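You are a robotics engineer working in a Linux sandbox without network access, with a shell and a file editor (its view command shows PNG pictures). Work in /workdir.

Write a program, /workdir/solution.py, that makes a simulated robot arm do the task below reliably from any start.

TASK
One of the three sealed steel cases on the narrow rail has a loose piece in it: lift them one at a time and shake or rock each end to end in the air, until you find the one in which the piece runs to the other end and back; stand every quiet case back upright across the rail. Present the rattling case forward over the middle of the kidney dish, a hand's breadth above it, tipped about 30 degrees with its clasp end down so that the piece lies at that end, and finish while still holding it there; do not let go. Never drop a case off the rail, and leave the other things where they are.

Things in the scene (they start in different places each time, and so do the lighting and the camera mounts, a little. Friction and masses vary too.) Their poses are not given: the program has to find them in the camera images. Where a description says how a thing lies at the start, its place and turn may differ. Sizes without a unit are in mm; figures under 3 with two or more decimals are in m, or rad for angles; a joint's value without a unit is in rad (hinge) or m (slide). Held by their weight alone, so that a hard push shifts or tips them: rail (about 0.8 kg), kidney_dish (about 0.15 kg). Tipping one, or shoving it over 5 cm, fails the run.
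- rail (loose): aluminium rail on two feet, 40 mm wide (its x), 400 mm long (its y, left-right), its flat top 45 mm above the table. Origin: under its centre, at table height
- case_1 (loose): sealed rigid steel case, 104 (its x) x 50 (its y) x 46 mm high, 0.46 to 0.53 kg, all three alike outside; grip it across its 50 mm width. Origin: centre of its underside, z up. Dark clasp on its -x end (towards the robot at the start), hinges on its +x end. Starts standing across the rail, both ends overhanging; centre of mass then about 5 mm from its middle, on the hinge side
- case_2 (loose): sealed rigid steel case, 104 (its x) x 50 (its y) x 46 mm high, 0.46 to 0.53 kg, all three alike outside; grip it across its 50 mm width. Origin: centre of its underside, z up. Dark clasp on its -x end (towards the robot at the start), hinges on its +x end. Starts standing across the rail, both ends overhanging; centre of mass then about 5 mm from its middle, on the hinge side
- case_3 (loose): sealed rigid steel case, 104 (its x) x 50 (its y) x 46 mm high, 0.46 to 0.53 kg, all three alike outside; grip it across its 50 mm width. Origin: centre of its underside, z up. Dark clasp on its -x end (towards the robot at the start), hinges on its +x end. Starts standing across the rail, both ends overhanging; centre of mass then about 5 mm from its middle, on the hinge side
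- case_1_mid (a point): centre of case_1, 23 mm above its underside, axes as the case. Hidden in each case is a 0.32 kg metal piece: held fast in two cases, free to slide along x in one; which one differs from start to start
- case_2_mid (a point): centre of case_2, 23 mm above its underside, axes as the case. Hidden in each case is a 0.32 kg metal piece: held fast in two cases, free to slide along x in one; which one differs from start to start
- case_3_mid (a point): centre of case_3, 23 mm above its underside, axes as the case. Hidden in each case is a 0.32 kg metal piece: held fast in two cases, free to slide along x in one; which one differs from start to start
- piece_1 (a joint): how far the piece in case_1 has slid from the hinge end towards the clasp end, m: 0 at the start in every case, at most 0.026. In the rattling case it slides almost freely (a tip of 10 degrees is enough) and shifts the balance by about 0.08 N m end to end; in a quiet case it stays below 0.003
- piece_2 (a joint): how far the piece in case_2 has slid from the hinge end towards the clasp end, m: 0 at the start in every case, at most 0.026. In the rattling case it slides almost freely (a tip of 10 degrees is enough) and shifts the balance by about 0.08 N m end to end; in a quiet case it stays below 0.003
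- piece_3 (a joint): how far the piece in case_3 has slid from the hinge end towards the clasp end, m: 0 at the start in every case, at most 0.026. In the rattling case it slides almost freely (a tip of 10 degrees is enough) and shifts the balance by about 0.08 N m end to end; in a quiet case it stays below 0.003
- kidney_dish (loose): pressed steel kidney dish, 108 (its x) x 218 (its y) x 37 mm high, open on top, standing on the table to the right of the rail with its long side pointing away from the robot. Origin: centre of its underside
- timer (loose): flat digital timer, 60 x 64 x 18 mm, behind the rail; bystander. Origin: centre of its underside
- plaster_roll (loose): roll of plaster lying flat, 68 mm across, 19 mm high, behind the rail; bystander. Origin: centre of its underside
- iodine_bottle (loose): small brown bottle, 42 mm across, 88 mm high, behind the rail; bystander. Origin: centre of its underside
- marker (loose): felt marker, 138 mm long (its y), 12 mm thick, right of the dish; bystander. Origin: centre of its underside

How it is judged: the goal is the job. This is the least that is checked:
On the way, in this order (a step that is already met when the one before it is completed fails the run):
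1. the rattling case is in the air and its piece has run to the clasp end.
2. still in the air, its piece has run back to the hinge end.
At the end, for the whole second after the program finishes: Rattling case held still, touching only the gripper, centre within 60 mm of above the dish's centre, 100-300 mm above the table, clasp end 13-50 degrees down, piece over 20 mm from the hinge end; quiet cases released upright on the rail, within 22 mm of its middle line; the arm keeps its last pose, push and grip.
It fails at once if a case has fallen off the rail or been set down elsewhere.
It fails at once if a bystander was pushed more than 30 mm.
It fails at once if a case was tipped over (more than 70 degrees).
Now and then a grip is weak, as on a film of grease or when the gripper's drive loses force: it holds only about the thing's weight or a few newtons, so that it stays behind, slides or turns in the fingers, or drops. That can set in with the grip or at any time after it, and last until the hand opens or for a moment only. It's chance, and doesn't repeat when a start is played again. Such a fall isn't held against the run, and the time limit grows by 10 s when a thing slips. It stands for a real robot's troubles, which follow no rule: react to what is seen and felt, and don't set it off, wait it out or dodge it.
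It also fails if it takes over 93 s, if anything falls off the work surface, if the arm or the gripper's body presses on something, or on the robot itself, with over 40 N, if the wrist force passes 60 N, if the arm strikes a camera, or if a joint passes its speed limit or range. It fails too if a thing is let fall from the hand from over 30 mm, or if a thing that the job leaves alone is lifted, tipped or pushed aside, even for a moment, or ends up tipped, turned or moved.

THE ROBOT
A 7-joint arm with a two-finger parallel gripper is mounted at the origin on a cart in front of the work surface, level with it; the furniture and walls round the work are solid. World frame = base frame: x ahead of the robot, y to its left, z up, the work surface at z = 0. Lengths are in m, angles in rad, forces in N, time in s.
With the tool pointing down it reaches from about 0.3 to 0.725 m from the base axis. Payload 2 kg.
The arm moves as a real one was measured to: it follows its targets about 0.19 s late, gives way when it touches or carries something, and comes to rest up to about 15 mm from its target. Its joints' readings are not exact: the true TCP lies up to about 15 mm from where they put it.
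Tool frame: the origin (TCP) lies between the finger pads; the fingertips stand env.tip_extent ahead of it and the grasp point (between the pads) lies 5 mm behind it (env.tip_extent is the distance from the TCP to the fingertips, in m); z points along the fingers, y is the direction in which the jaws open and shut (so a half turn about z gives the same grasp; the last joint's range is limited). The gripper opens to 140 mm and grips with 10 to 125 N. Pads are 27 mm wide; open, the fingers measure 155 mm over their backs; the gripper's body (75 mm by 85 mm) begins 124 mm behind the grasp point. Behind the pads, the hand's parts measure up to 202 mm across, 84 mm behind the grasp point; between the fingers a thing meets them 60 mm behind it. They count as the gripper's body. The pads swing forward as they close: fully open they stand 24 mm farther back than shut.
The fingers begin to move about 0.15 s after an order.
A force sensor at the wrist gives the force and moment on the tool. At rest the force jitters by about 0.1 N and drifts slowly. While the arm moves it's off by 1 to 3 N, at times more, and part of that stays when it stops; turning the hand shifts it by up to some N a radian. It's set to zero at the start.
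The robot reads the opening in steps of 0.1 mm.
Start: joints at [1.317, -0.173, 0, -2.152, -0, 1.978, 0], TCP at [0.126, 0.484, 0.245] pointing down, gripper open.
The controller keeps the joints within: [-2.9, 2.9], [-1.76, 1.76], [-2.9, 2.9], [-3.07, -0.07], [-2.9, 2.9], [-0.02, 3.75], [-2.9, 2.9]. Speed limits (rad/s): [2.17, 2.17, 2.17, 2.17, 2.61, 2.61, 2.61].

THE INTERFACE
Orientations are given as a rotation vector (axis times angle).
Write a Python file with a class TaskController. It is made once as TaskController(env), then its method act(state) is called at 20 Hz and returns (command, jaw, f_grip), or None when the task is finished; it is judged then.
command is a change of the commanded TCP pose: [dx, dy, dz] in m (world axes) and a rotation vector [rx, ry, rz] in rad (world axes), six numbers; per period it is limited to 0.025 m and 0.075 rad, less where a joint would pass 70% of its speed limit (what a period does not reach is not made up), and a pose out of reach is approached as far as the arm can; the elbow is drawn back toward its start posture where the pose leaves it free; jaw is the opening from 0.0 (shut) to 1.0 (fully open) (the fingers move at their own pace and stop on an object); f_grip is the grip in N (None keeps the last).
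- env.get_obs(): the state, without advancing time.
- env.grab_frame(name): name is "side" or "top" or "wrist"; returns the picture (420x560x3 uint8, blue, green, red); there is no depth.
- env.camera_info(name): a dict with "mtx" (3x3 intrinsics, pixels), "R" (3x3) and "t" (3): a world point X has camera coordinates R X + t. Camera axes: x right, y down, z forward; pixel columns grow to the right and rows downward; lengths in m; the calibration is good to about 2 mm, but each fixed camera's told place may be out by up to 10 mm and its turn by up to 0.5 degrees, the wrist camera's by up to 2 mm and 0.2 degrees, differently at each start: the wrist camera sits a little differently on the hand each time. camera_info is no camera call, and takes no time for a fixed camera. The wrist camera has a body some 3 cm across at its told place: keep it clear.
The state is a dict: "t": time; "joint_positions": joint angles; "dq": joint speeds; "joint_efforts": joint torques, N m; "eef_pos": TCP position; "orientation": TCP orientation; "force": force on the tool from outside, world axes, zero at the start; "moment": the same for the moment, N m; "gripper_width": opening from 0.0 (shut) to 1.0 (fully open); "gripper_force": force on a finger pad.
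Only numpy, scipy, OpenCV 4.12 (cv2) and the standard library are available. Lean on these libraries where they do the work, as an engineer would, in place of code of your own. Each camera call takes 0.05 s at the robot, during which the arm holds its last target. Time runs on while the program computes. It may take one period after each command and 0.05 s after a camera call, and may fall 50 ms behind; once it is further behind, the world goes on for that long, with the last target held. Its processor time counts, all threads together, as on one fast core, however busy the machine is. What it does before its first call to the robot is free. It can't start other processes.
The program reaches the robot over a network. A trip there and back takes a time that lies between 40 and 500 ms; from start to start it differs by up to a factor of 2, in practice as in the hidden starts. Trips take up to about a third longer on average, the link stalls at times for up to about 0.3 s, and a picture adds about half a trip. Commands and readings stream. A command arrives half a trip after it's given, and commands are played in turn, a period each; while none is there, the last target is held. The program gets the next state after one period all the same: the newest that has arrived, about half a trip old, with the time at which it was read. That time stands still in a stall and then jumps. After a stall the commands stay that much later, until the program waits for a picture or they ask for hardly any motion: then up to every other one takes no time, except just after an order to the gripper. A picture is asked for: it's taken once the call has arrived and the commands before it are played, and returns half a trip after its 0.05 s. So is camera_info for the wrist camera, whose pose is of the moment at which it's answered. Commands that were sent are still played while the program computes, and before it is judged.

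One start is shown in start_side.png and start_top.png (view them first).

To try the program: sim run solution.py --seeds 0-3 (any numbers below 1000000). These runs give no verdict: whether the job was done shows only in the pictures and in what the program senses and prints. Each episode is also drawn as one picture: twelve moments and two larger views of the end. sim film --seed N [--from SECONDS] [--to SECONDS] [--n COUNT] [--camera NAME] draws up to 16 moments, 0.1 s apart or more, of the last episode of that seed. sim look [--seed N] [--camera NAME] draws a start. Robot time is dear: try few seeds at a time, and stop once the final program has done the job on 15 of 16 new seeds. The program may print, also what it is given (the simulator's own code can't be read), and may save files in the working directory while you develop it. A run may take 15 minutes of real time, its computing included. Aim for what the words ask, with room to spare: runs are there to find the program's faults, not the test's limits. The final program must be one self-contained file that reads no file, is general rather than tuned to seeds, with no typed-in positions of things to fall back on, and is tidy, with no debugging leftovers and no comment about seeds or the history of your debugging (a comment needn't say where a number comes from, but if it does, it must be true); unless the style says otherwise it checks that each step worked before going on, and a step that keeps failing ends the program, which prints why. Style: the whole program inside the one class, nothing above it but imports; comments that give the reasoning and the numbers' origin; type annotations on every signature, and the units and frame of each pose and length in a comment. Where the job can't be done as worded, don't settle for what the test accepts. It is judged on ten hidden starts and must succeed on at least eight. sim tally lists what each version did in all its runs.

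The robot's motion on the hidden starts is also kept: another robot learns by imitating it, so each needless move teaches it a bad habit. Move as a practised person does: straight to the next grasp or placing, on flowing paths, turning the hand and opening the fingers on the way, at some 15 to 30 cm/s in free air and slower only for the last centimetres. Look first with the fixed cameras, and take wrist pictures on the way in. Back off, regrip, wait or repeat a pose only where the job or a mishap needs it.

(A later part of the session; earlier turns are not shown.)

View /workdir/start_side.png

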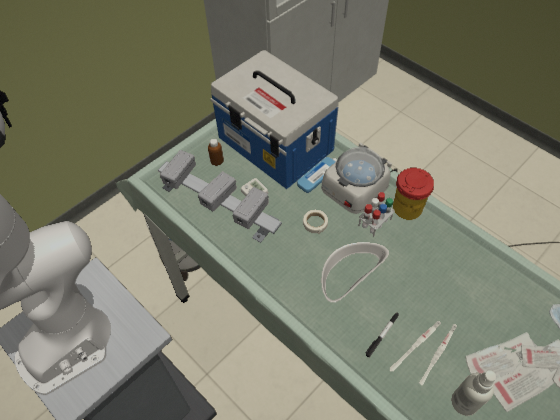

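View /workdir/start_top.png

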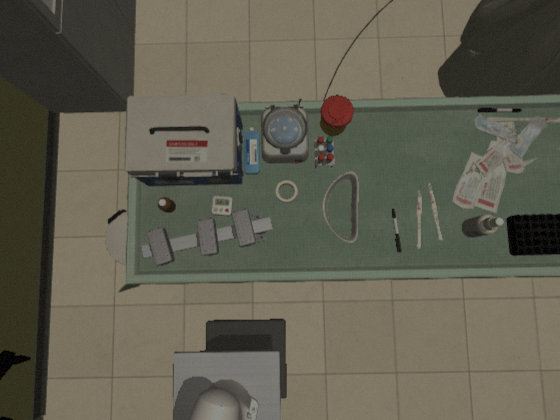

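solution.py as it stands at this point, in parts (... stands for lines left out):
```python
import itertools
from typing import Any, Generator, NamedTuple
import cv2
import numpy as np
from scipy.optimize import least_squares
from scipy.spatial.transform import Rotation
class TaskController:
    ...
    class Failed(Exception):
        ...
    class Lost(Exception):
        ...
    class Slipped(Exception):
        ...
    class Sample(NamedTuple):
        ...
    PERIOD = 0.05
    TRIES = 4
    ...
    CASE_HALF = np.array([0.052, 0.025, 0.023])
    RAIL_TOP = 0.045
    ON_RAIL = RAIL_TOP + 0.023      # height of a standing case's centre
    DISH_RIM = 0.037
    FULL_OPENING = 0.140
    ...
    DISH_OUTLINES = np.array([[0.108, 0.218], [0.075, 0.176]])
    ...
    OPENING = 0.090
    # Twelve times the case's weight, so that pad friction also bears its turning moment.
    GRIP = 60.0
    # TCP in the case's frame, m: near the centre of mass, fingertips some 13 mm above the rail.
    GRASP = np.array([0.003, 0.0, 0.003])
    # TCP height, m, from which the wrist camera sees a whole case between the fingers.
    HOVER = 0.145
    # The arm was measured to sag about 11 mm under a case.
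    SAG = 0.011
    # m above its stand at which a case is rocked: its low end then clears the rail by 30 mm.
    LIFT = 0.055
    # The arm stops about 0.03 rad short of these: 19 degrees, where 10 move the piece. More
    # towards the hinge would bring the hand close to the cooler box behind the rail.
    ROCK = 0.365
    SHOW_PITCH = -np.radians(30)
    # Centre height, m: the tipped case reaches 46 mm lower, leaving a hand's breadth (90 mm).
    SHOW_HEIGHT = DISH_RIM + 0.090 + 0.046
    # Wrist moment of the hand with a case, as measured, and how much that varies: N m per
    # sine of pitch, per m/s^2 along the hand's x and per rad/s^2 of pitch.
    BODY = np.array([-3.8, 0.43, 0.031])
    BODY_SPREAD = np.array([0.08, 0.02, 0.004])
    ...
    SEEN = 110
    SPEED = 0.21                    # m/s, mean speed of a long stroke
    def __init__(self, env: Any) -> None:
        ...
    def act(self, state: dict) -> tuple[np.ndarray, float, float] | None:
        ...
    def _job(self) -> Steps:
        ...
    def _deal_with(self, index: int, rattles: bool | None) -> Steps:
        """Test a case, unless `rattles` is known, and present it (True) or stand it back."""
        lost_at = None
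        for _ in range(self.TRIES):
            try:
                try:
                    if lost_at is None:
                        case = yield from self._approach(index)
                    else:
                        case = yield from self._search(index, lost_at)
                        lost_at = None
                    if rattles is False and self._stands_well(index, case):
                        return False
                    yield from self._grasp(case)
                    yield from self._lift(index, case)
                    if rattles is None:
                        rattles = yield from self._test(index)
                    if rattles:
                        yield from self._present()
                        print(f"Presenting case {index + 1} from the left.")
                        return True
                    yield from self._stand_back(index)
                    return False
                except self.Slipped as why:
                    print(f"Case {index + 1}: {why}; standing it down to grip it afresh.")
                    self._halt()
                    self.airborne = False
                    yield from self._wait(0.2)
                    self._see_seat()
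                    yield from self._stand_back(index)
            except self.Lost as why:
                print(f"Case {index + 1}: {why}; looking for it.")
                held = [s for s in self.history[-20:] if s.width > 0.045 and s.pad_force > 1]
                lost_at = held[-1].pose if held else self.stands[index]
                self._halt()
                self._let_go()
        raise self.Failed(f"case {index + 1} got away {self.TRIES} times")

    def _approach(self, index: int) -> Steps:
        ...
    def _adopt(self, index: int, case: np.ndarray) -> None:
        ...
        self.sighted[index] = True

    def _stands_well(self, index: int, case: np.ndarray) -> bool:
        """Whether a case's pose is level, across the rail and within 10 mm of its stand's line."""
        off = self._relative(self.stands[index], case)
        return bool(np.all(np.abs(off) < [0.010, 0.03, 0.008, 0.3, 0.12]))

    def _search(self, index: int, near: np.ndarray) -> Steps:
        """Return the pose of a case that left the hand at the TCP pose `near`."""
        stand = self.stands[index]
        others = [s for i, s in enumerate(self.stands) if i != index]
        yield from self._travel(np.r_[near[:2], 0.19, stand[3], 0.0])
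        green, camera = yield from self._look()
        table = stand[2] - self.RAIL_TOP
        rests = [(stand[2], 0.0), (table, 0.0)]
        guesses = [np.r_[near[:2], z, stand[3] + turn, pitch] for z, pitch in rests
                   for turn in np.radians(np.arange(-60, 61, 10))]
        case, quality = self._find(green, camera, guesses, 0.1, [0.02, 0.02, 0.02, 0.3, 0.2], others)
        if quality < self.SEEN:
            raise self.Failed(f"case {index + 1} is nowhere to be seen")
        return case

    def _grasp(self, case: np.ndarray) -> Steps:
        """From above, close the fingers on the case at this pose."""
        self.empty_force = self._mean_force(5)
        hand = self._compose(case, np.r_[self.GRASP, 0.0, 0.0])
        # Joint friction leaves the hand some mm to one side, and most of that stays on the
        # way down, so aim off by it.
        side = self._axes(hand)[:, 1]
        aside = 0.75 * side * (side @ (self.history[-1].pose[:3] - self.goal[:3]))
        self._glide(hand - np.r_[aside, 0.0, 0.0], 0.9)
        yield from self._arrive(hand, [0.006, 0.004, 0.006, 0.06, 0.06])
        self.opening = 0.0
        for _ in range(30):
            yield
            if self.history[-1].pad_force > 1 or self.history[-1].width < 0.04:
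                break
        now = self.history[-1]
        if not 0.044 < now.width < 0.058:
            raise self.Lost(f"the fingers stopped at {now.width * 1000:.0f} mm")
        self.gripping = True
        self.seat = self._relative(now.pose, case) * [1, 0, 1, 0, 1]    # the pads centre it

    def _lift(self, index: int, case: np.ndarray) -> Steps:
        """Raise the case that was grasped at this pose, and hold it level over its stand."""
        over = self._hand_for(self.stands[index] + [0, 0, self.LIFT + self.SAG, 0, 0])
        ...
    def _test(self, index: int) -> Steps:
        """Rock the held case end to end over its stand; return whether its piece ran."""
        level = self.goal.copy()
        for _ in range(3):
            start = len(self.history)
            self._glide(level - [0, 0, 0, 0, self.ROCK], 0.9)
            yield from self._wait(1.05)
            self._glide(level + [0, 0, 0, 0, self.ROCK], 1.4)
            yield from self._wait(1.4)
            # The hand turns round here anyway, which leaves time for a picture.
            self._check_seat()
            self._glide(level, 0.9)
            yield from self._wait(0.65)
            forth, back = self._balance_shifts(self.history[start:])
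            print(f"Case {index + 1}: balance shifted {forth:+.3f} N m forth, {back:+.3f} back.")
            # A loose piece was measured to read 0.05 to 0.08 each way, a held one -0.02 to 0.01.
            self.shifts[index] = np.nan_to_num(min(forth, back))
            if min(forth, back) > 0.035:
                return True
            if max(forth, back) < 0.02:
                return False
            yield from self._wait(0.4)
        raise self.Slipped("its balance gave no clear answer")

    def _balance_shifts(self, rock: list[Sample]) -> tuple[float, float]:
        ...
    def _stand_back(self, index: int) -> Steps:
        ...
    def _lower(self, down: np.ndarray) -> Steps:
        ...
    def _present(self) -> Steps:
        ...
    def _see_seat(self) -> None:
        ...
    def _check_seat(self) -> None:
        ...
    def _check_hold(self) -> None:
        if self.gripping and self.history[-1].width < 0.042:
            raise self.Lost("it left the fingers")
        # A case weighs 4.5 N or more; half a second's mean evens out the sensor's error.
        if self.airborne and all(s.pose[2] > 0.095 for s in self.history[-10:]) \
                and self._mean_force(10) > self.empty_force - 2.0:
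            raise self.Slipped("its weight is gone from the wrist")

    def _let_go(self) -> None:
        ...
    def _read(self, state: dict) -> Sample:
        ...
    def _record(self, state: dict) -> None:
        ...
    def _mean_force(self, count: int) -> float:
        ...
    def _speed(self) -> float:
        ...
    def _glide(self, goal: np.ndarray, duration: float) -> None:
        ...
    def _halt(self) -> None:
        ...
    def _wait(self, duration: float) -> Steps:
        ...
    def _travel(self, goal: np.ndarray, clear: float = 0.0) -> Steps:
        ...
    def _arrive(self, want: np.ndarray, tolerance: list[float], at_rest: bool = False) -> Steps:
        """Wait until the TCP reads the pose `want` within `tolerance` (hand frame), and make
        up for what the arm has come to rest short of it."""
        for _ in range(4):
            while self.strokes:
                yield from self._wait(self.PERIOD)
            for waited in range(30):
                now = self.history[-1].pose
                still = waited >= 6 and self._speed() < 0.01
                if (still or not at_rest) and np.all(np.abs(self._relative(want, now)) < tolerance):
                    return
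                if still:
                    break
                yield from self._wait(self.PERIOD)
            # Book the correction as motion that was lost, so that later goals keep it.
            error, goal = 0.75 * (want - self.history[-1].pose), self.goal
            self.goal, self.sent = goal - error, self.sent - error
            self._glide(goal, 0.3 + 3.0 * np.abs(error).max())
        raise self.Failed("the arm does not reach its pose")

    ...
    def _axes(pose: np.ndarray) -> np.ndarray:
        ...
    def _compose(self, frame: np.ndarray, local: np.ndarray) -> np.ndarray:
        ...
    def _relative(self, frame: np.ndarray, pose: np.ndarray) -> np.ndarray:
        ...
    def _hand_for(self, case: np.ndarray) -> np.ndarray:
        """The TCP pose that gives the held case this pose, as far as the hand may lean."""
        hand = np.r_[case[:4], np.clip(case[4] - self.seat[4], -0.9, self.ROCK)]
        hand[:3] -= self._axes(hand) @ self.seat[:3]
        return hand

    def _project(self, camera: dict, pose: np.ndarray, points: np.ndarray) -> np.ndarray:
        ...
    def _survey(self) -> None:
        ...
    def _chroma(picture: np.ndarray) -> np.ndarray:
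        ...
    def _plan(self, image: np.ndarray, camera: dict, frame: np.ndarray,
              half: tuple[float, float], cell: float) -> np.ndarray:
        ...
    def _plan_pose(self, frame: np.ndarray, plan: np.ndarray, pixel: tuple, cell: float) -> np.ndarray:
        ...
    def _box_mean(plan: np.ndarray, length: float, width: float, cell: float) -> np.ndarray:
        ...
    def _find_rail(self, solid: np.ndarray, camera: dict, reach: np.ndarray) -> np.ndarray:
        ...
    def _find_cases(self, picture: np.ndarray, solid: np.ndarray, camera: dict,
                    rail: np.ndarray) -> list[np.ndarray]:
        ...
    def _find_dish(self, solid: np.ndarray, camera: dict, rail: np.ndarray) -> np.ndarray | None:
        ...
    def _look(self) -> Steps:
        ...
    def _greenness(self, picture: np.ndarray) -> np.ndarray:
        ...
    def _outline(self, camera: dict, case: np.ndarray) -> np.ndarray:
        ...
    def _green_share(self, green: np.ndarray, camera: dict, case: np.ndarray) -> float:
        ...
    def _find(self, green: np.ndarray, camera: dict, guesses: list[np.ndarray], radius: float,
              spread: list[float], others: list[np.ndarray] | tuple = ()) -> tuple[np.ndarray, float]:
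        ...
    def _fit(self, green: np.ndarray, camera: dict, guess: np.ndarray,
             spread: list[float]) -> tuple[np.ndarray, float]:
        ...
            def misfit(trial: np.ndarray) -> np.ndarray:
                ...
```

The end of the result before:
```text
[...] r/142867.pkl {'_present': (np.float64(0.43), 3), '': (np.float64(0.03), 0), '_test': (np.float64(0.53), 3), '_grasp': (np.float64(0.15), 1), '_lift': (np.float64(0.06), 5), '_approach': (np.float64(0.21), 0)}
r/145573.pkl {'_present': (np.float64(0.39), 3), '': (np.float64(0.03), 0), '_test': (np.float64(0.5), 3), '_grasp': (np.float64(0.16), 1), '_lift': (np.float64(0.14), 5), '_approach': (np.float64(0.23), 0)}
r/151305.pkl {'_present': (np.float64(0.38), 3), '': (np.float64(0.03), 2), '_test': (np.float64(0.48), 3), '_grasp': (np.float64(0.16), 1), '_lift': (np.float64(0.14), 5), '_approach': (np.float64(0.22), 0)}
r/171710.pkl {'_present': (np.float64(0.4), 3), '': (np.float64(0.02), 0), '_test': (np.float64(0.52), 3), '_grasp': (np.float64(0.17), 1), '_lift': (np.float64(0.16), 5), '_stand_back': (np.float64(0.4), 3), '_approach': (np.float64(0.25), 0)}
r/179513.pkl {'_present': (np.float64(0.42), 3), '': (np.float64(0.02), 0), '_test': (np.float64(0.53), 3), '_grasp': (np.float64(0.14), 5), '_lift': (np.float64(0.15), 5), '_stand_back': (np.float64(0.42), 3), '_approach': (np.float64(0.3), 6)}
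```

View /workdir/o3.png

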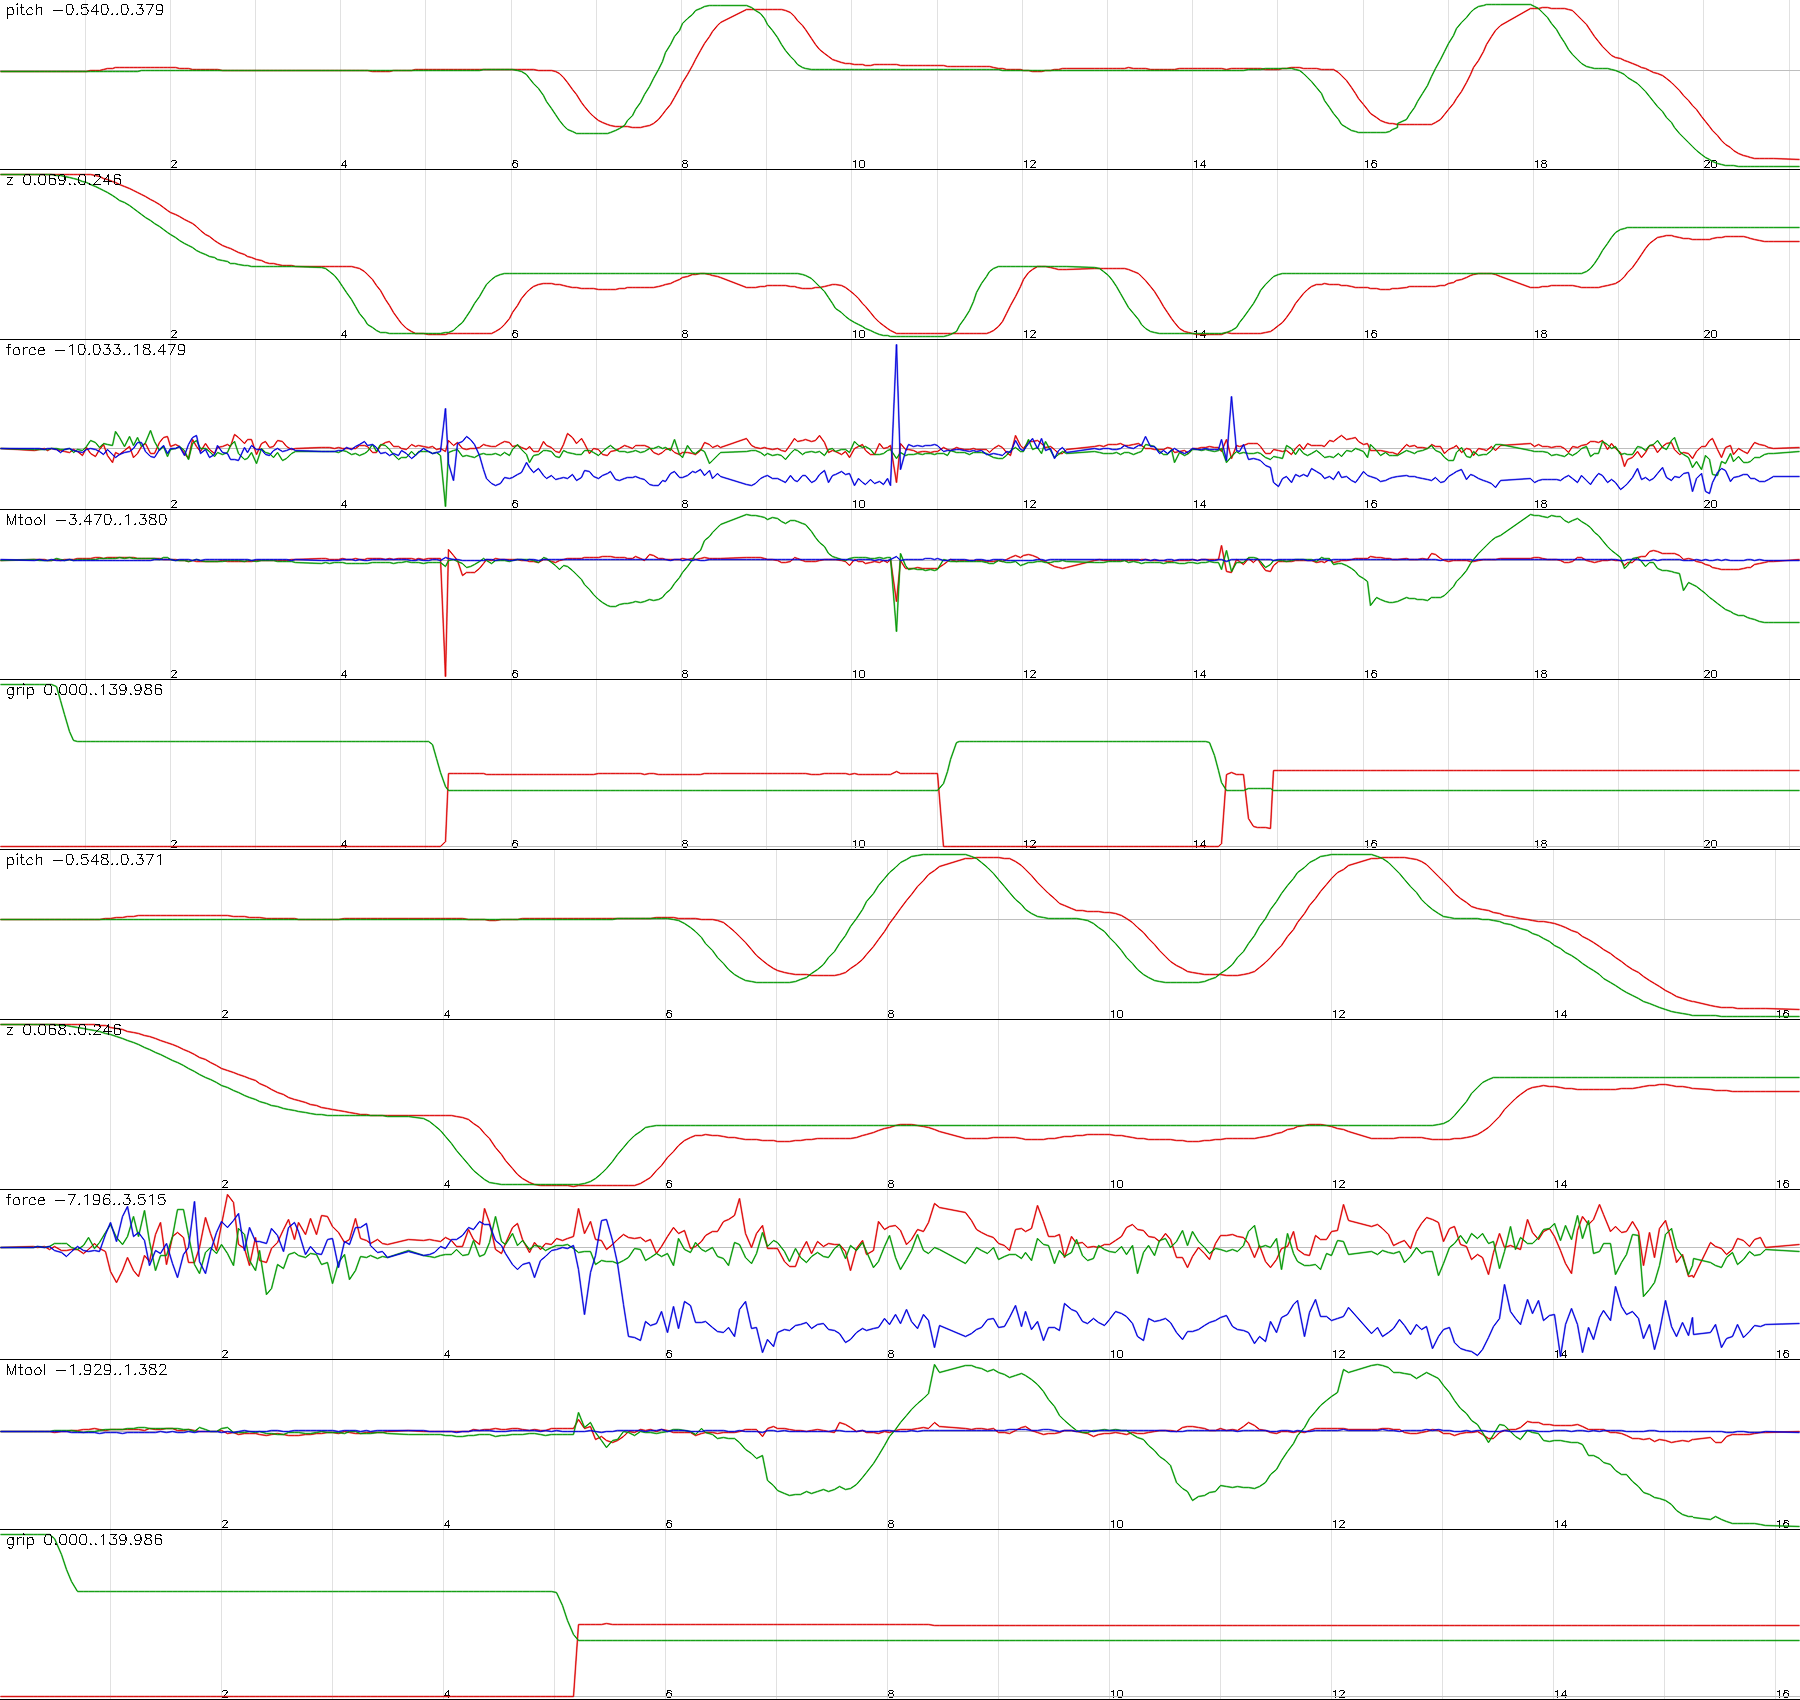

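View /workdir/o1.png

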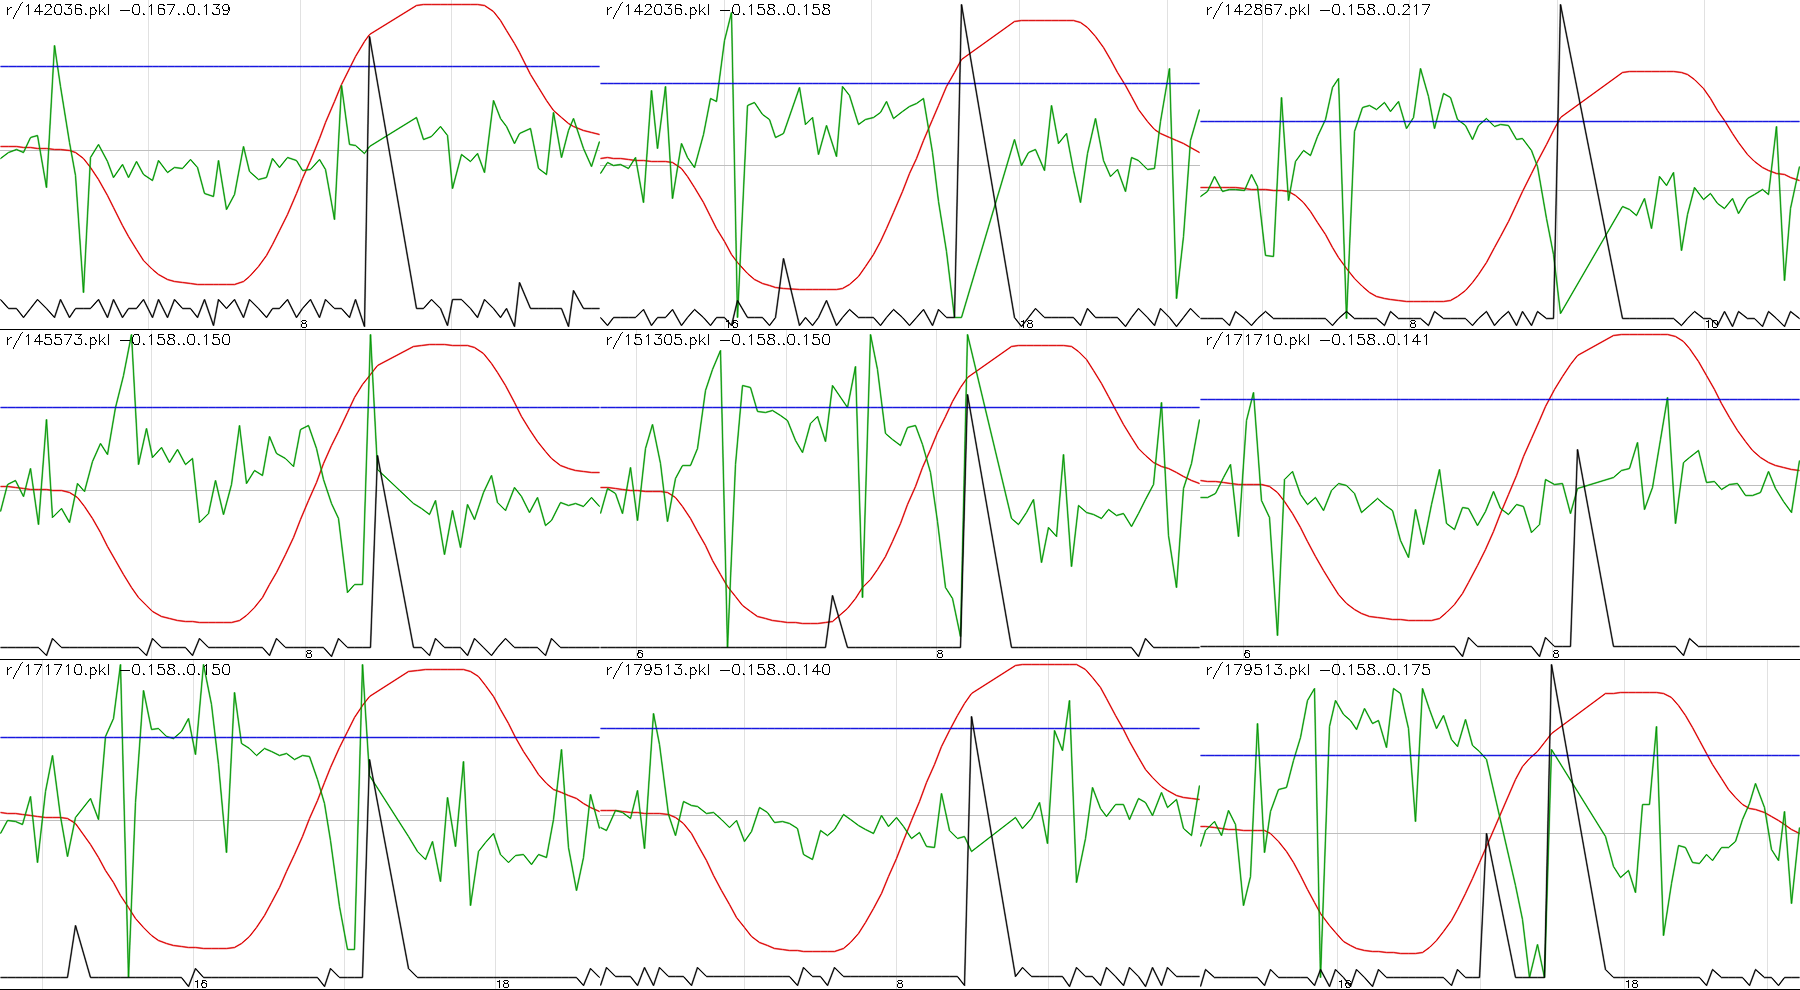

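```bash
cd /workdir; sim film --seed 4 --from 9.0 --to 9.6 --n 2 --camera top; python3 - <<'E'
s=open('solution.py').read()
def rep(a,b):
    global s
    assert s.count(a)==1,(a,s.count(a)); s=s.replace(a,b)
def between(a,b,new):
    global s
    i=s.index(a); j=s.index(b,i); s=s[:i]+new+s[j:]
rep("0.05 to 0.08 each way, a held one -0.02 to 0.01.","about 0.05 each way and a held one about\n            # -0.015, both scattering by 0.01; what falls midway is rocked again.")
rep("> 0.035:\n                return True","> 0.027:\n                return True")
rep("back) < 0.02:","back) < 0.009:")
between("    def _search(","    def _grasp(",'''    def _search(self, index: int, near: np.ndarray) -> Steps:
        """Find a case that left the hand at the TCP pose `near`, go over it, return its pose."""
        stand = self.stands[index]
        others = [s for i, s in enumerate(self.stands) if i != index]
        spread = [0.02, 0.02, 0.01, 0.3, 0.1]
        # Centre heights and pitches at which it may rest: on the rail, or with an edge on the
        # table, be it flat, leaning on something or on end.
        pitches = np.radians([0, -20, 20, -35, 35, -50, 50, -65, 65, -90, 90])
        heights = self.CASE_HALF[0] * np.abs(np.sin(pitches)) + self.CASE_HALF[2] * np.cos(pitches)
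        rests = [(stand[2], 0.0), *zip(heights + stand[2] - self.ON_RAIL, pitches)]
        for ahead, left in ((0.0, 0.0), (0.06, -0.06), (-0.06, 0.06)):
            place = near[:2] + [ahead, left]
            yield from self._travel(np.r_[place, self.SEARCH_HEIGHT, near[3], 0.0])
            green, camera = yield from self._look()
            guesses = [np.r_[place, z, near[3] + turn, pitch] for z, pitch in rests
                       for turn in np.radians(np.arange(-60, 61, 10))]
            case, quality = self._find(green, camera, guesses, 0.11, spread, others)
            if quality > 0.7 * self.SEEN:
                break
        else:
            raise self.Failed(f"case {index + 1} is nowhere to be seen")
        if self._stands_well(index, case):
            return case
        # Look again from straight over it, so that no finger hides a part.
        yield from self._travel(np.r_[case[:2], max(self.HOVER, case[2] + 0.09), case[3], 0.0])
        green, camera = yield from self._look()
        guesses = [np.r_[case[:2], z, case[3] + turn, pitch] for z, pitch in rests
                   for turn in np.radians([-14, -7, 0, 7, 14])]
        case, quality = self._find(green, camera, guesses, 0.04, spread, others)
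        if quality < self.SEEN:
            raise self.Lost("it is not where it seemed to lie")
        return case

''')
rep("""    # The arm was measured to sag""","""    SEARCH_HEIGHT = 0.18            # m, for a wider view when a case has been lost
    # The arm was measured to sag""")
rep("""        hand = self._compose(case, np.r_[self.GRASP, 0.0, 0.0])
""","""        hand = self._compose(case, np.r_[self.GRASP, 0.0, 0.0])
        hand[4] = np.clip(hand[4], *self.LEAN)
""")
rep("np.clip(case[4] - self.seat[4], -0.9, self.ROCK)","np.clip(case[4] - self.seat[4], *self.LEAN)")
rep("""    SHOW_PITCH =""","""    # The hand's range of pitch; further back, the wrist would pass through its straight pose.
    LEAN = (-0.7, ROCK)
    SHOW_PITCH =""")
rep("""        self._glide(hand - np.r_[aside, 0.0, 0.0], 0.9)
""","""        self._glide(hand - np.r_[aside, 0.0, 0.0], max(0.9, 9.0 * (self.goal[2] - hand[2])))
""")
rep("""            # Book the correction""","""            if self.history[-1].force_z > self.empty_force + 6.0:
                raise (self.Slipped if self.gripping else self.Lost)("something is in the way")
            # Book the correction""")
rep("""        # A case weighs 4.5 N""","""        if self.airborne and max(s.pad_force for s in self.history[-8:]) < 0.5 * self.GRIP:
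            raise self.Slipped("the gripper has lost its force")
        # A case weighs 4.5 N""")
open('solution.py','w').write(s)
E
cat > mk.sh <<'E'
# mk.sh name tag nticks_into_tag open_ticks jaw
cat solution.py wrap.txt > inj_$1.py
cat >> inj_$1.py <<X
    cnt=0; left=$4
    def inject(s,st,r):
        if s.tag=='$2': s.cnt+=1
        if s.cnt>$3 and s.left>0:
            s.left-=1; print('INJECT',round(st['t'],2)) if s.left==0 else None; return r[0],$5,r[2]
        return r
X
E
sh mk.sh a _test 24 3 0.4;  sh mk.sh b _test 50 3 0.4; rm r/*; sim run inj_a.py --seeds 3; sim run inj_b.py --seeds 5
```

View /workdir/pics/part_0_4.png

```text
picture: /workdir/pics/part_1_4.png
seed 3: stopped at 15.03 s: the arm or the gripper's body pressed on something with over 40 N (15.03 s, 0.52 s of it while the program computed)
  peaks (forces smoothed over 0.04 s; joint_speed as a share of its limit): {'wrist_N': 6.86, 'joint_speed': 0.71}
  printed:
      3.4 find [ 0.4705  0.1685  0.0685 -0.0558 -0.0002] 250.0
    INJECT 7.01
    Case 1: it left the fingers; looking for it.
      7.4 letgo [ 0.4698  0.1638  0.1293 -0.0633 -0.2777] -1.1
      8.9 find [ 0.435   0.1323  0.0595  0.0568 -1.1046] 242.5
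      10.5 find [ 0.4327  0.1328  0.0563  0.0676 -1.1535] 267.5
seed 3 drawn, picture: /workdir/pics/film_26_3.png
1 run
seed 5: stopped at 17.02 s: the force at the wrist passed 60 N (17.02 s, 0.83 s of it while the program computed)
  peaks (forces smoothed over 0.04 s; joint_speed as a share of its limit): {'wrist_N': 60.2, 'joint_speed': 0.5}
  printed:
      3.6 find [ 0.5139  0.0968  0.0663 -0.1992 -0.0002] 215.0
      8.7 seat [-0.0025 -0.     -0.0023  0.     -0.006 ] 280.0 [-0.0045  0.002   0.0006  0.0003 -0.0188] 285.0
    INJECT 8.8
    Case 1: it left the fingers; looking for it.
      9.2 letgo [ 0.5214  0.0945  0.1258 -0.2033  0.3168] 1.7
      10.6 find [0.5077 0.1227 0.0516 0.6873 1.5816] -5.0
      12.2 find [ 0.5854  0.0622  0.021  -1.681   0.4086] 122.5
      15.8 find [ 0.587   0.0602  0.022  -1.8178  0.008 ] 305.0
seed 5 drawn, picture: /workdir/pics/film_27_5.png
1 run
```

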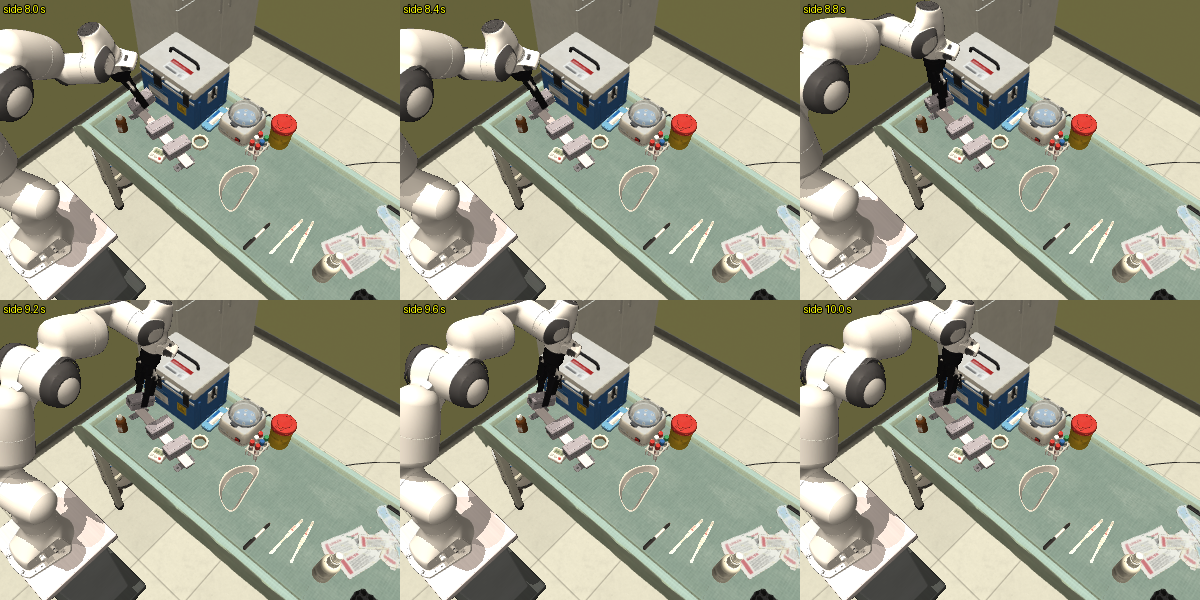

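View /workdir/pics/film_26_3.png

View /workdir/pics/film_27_5.png

View /workdir/pics/part_1_4.png

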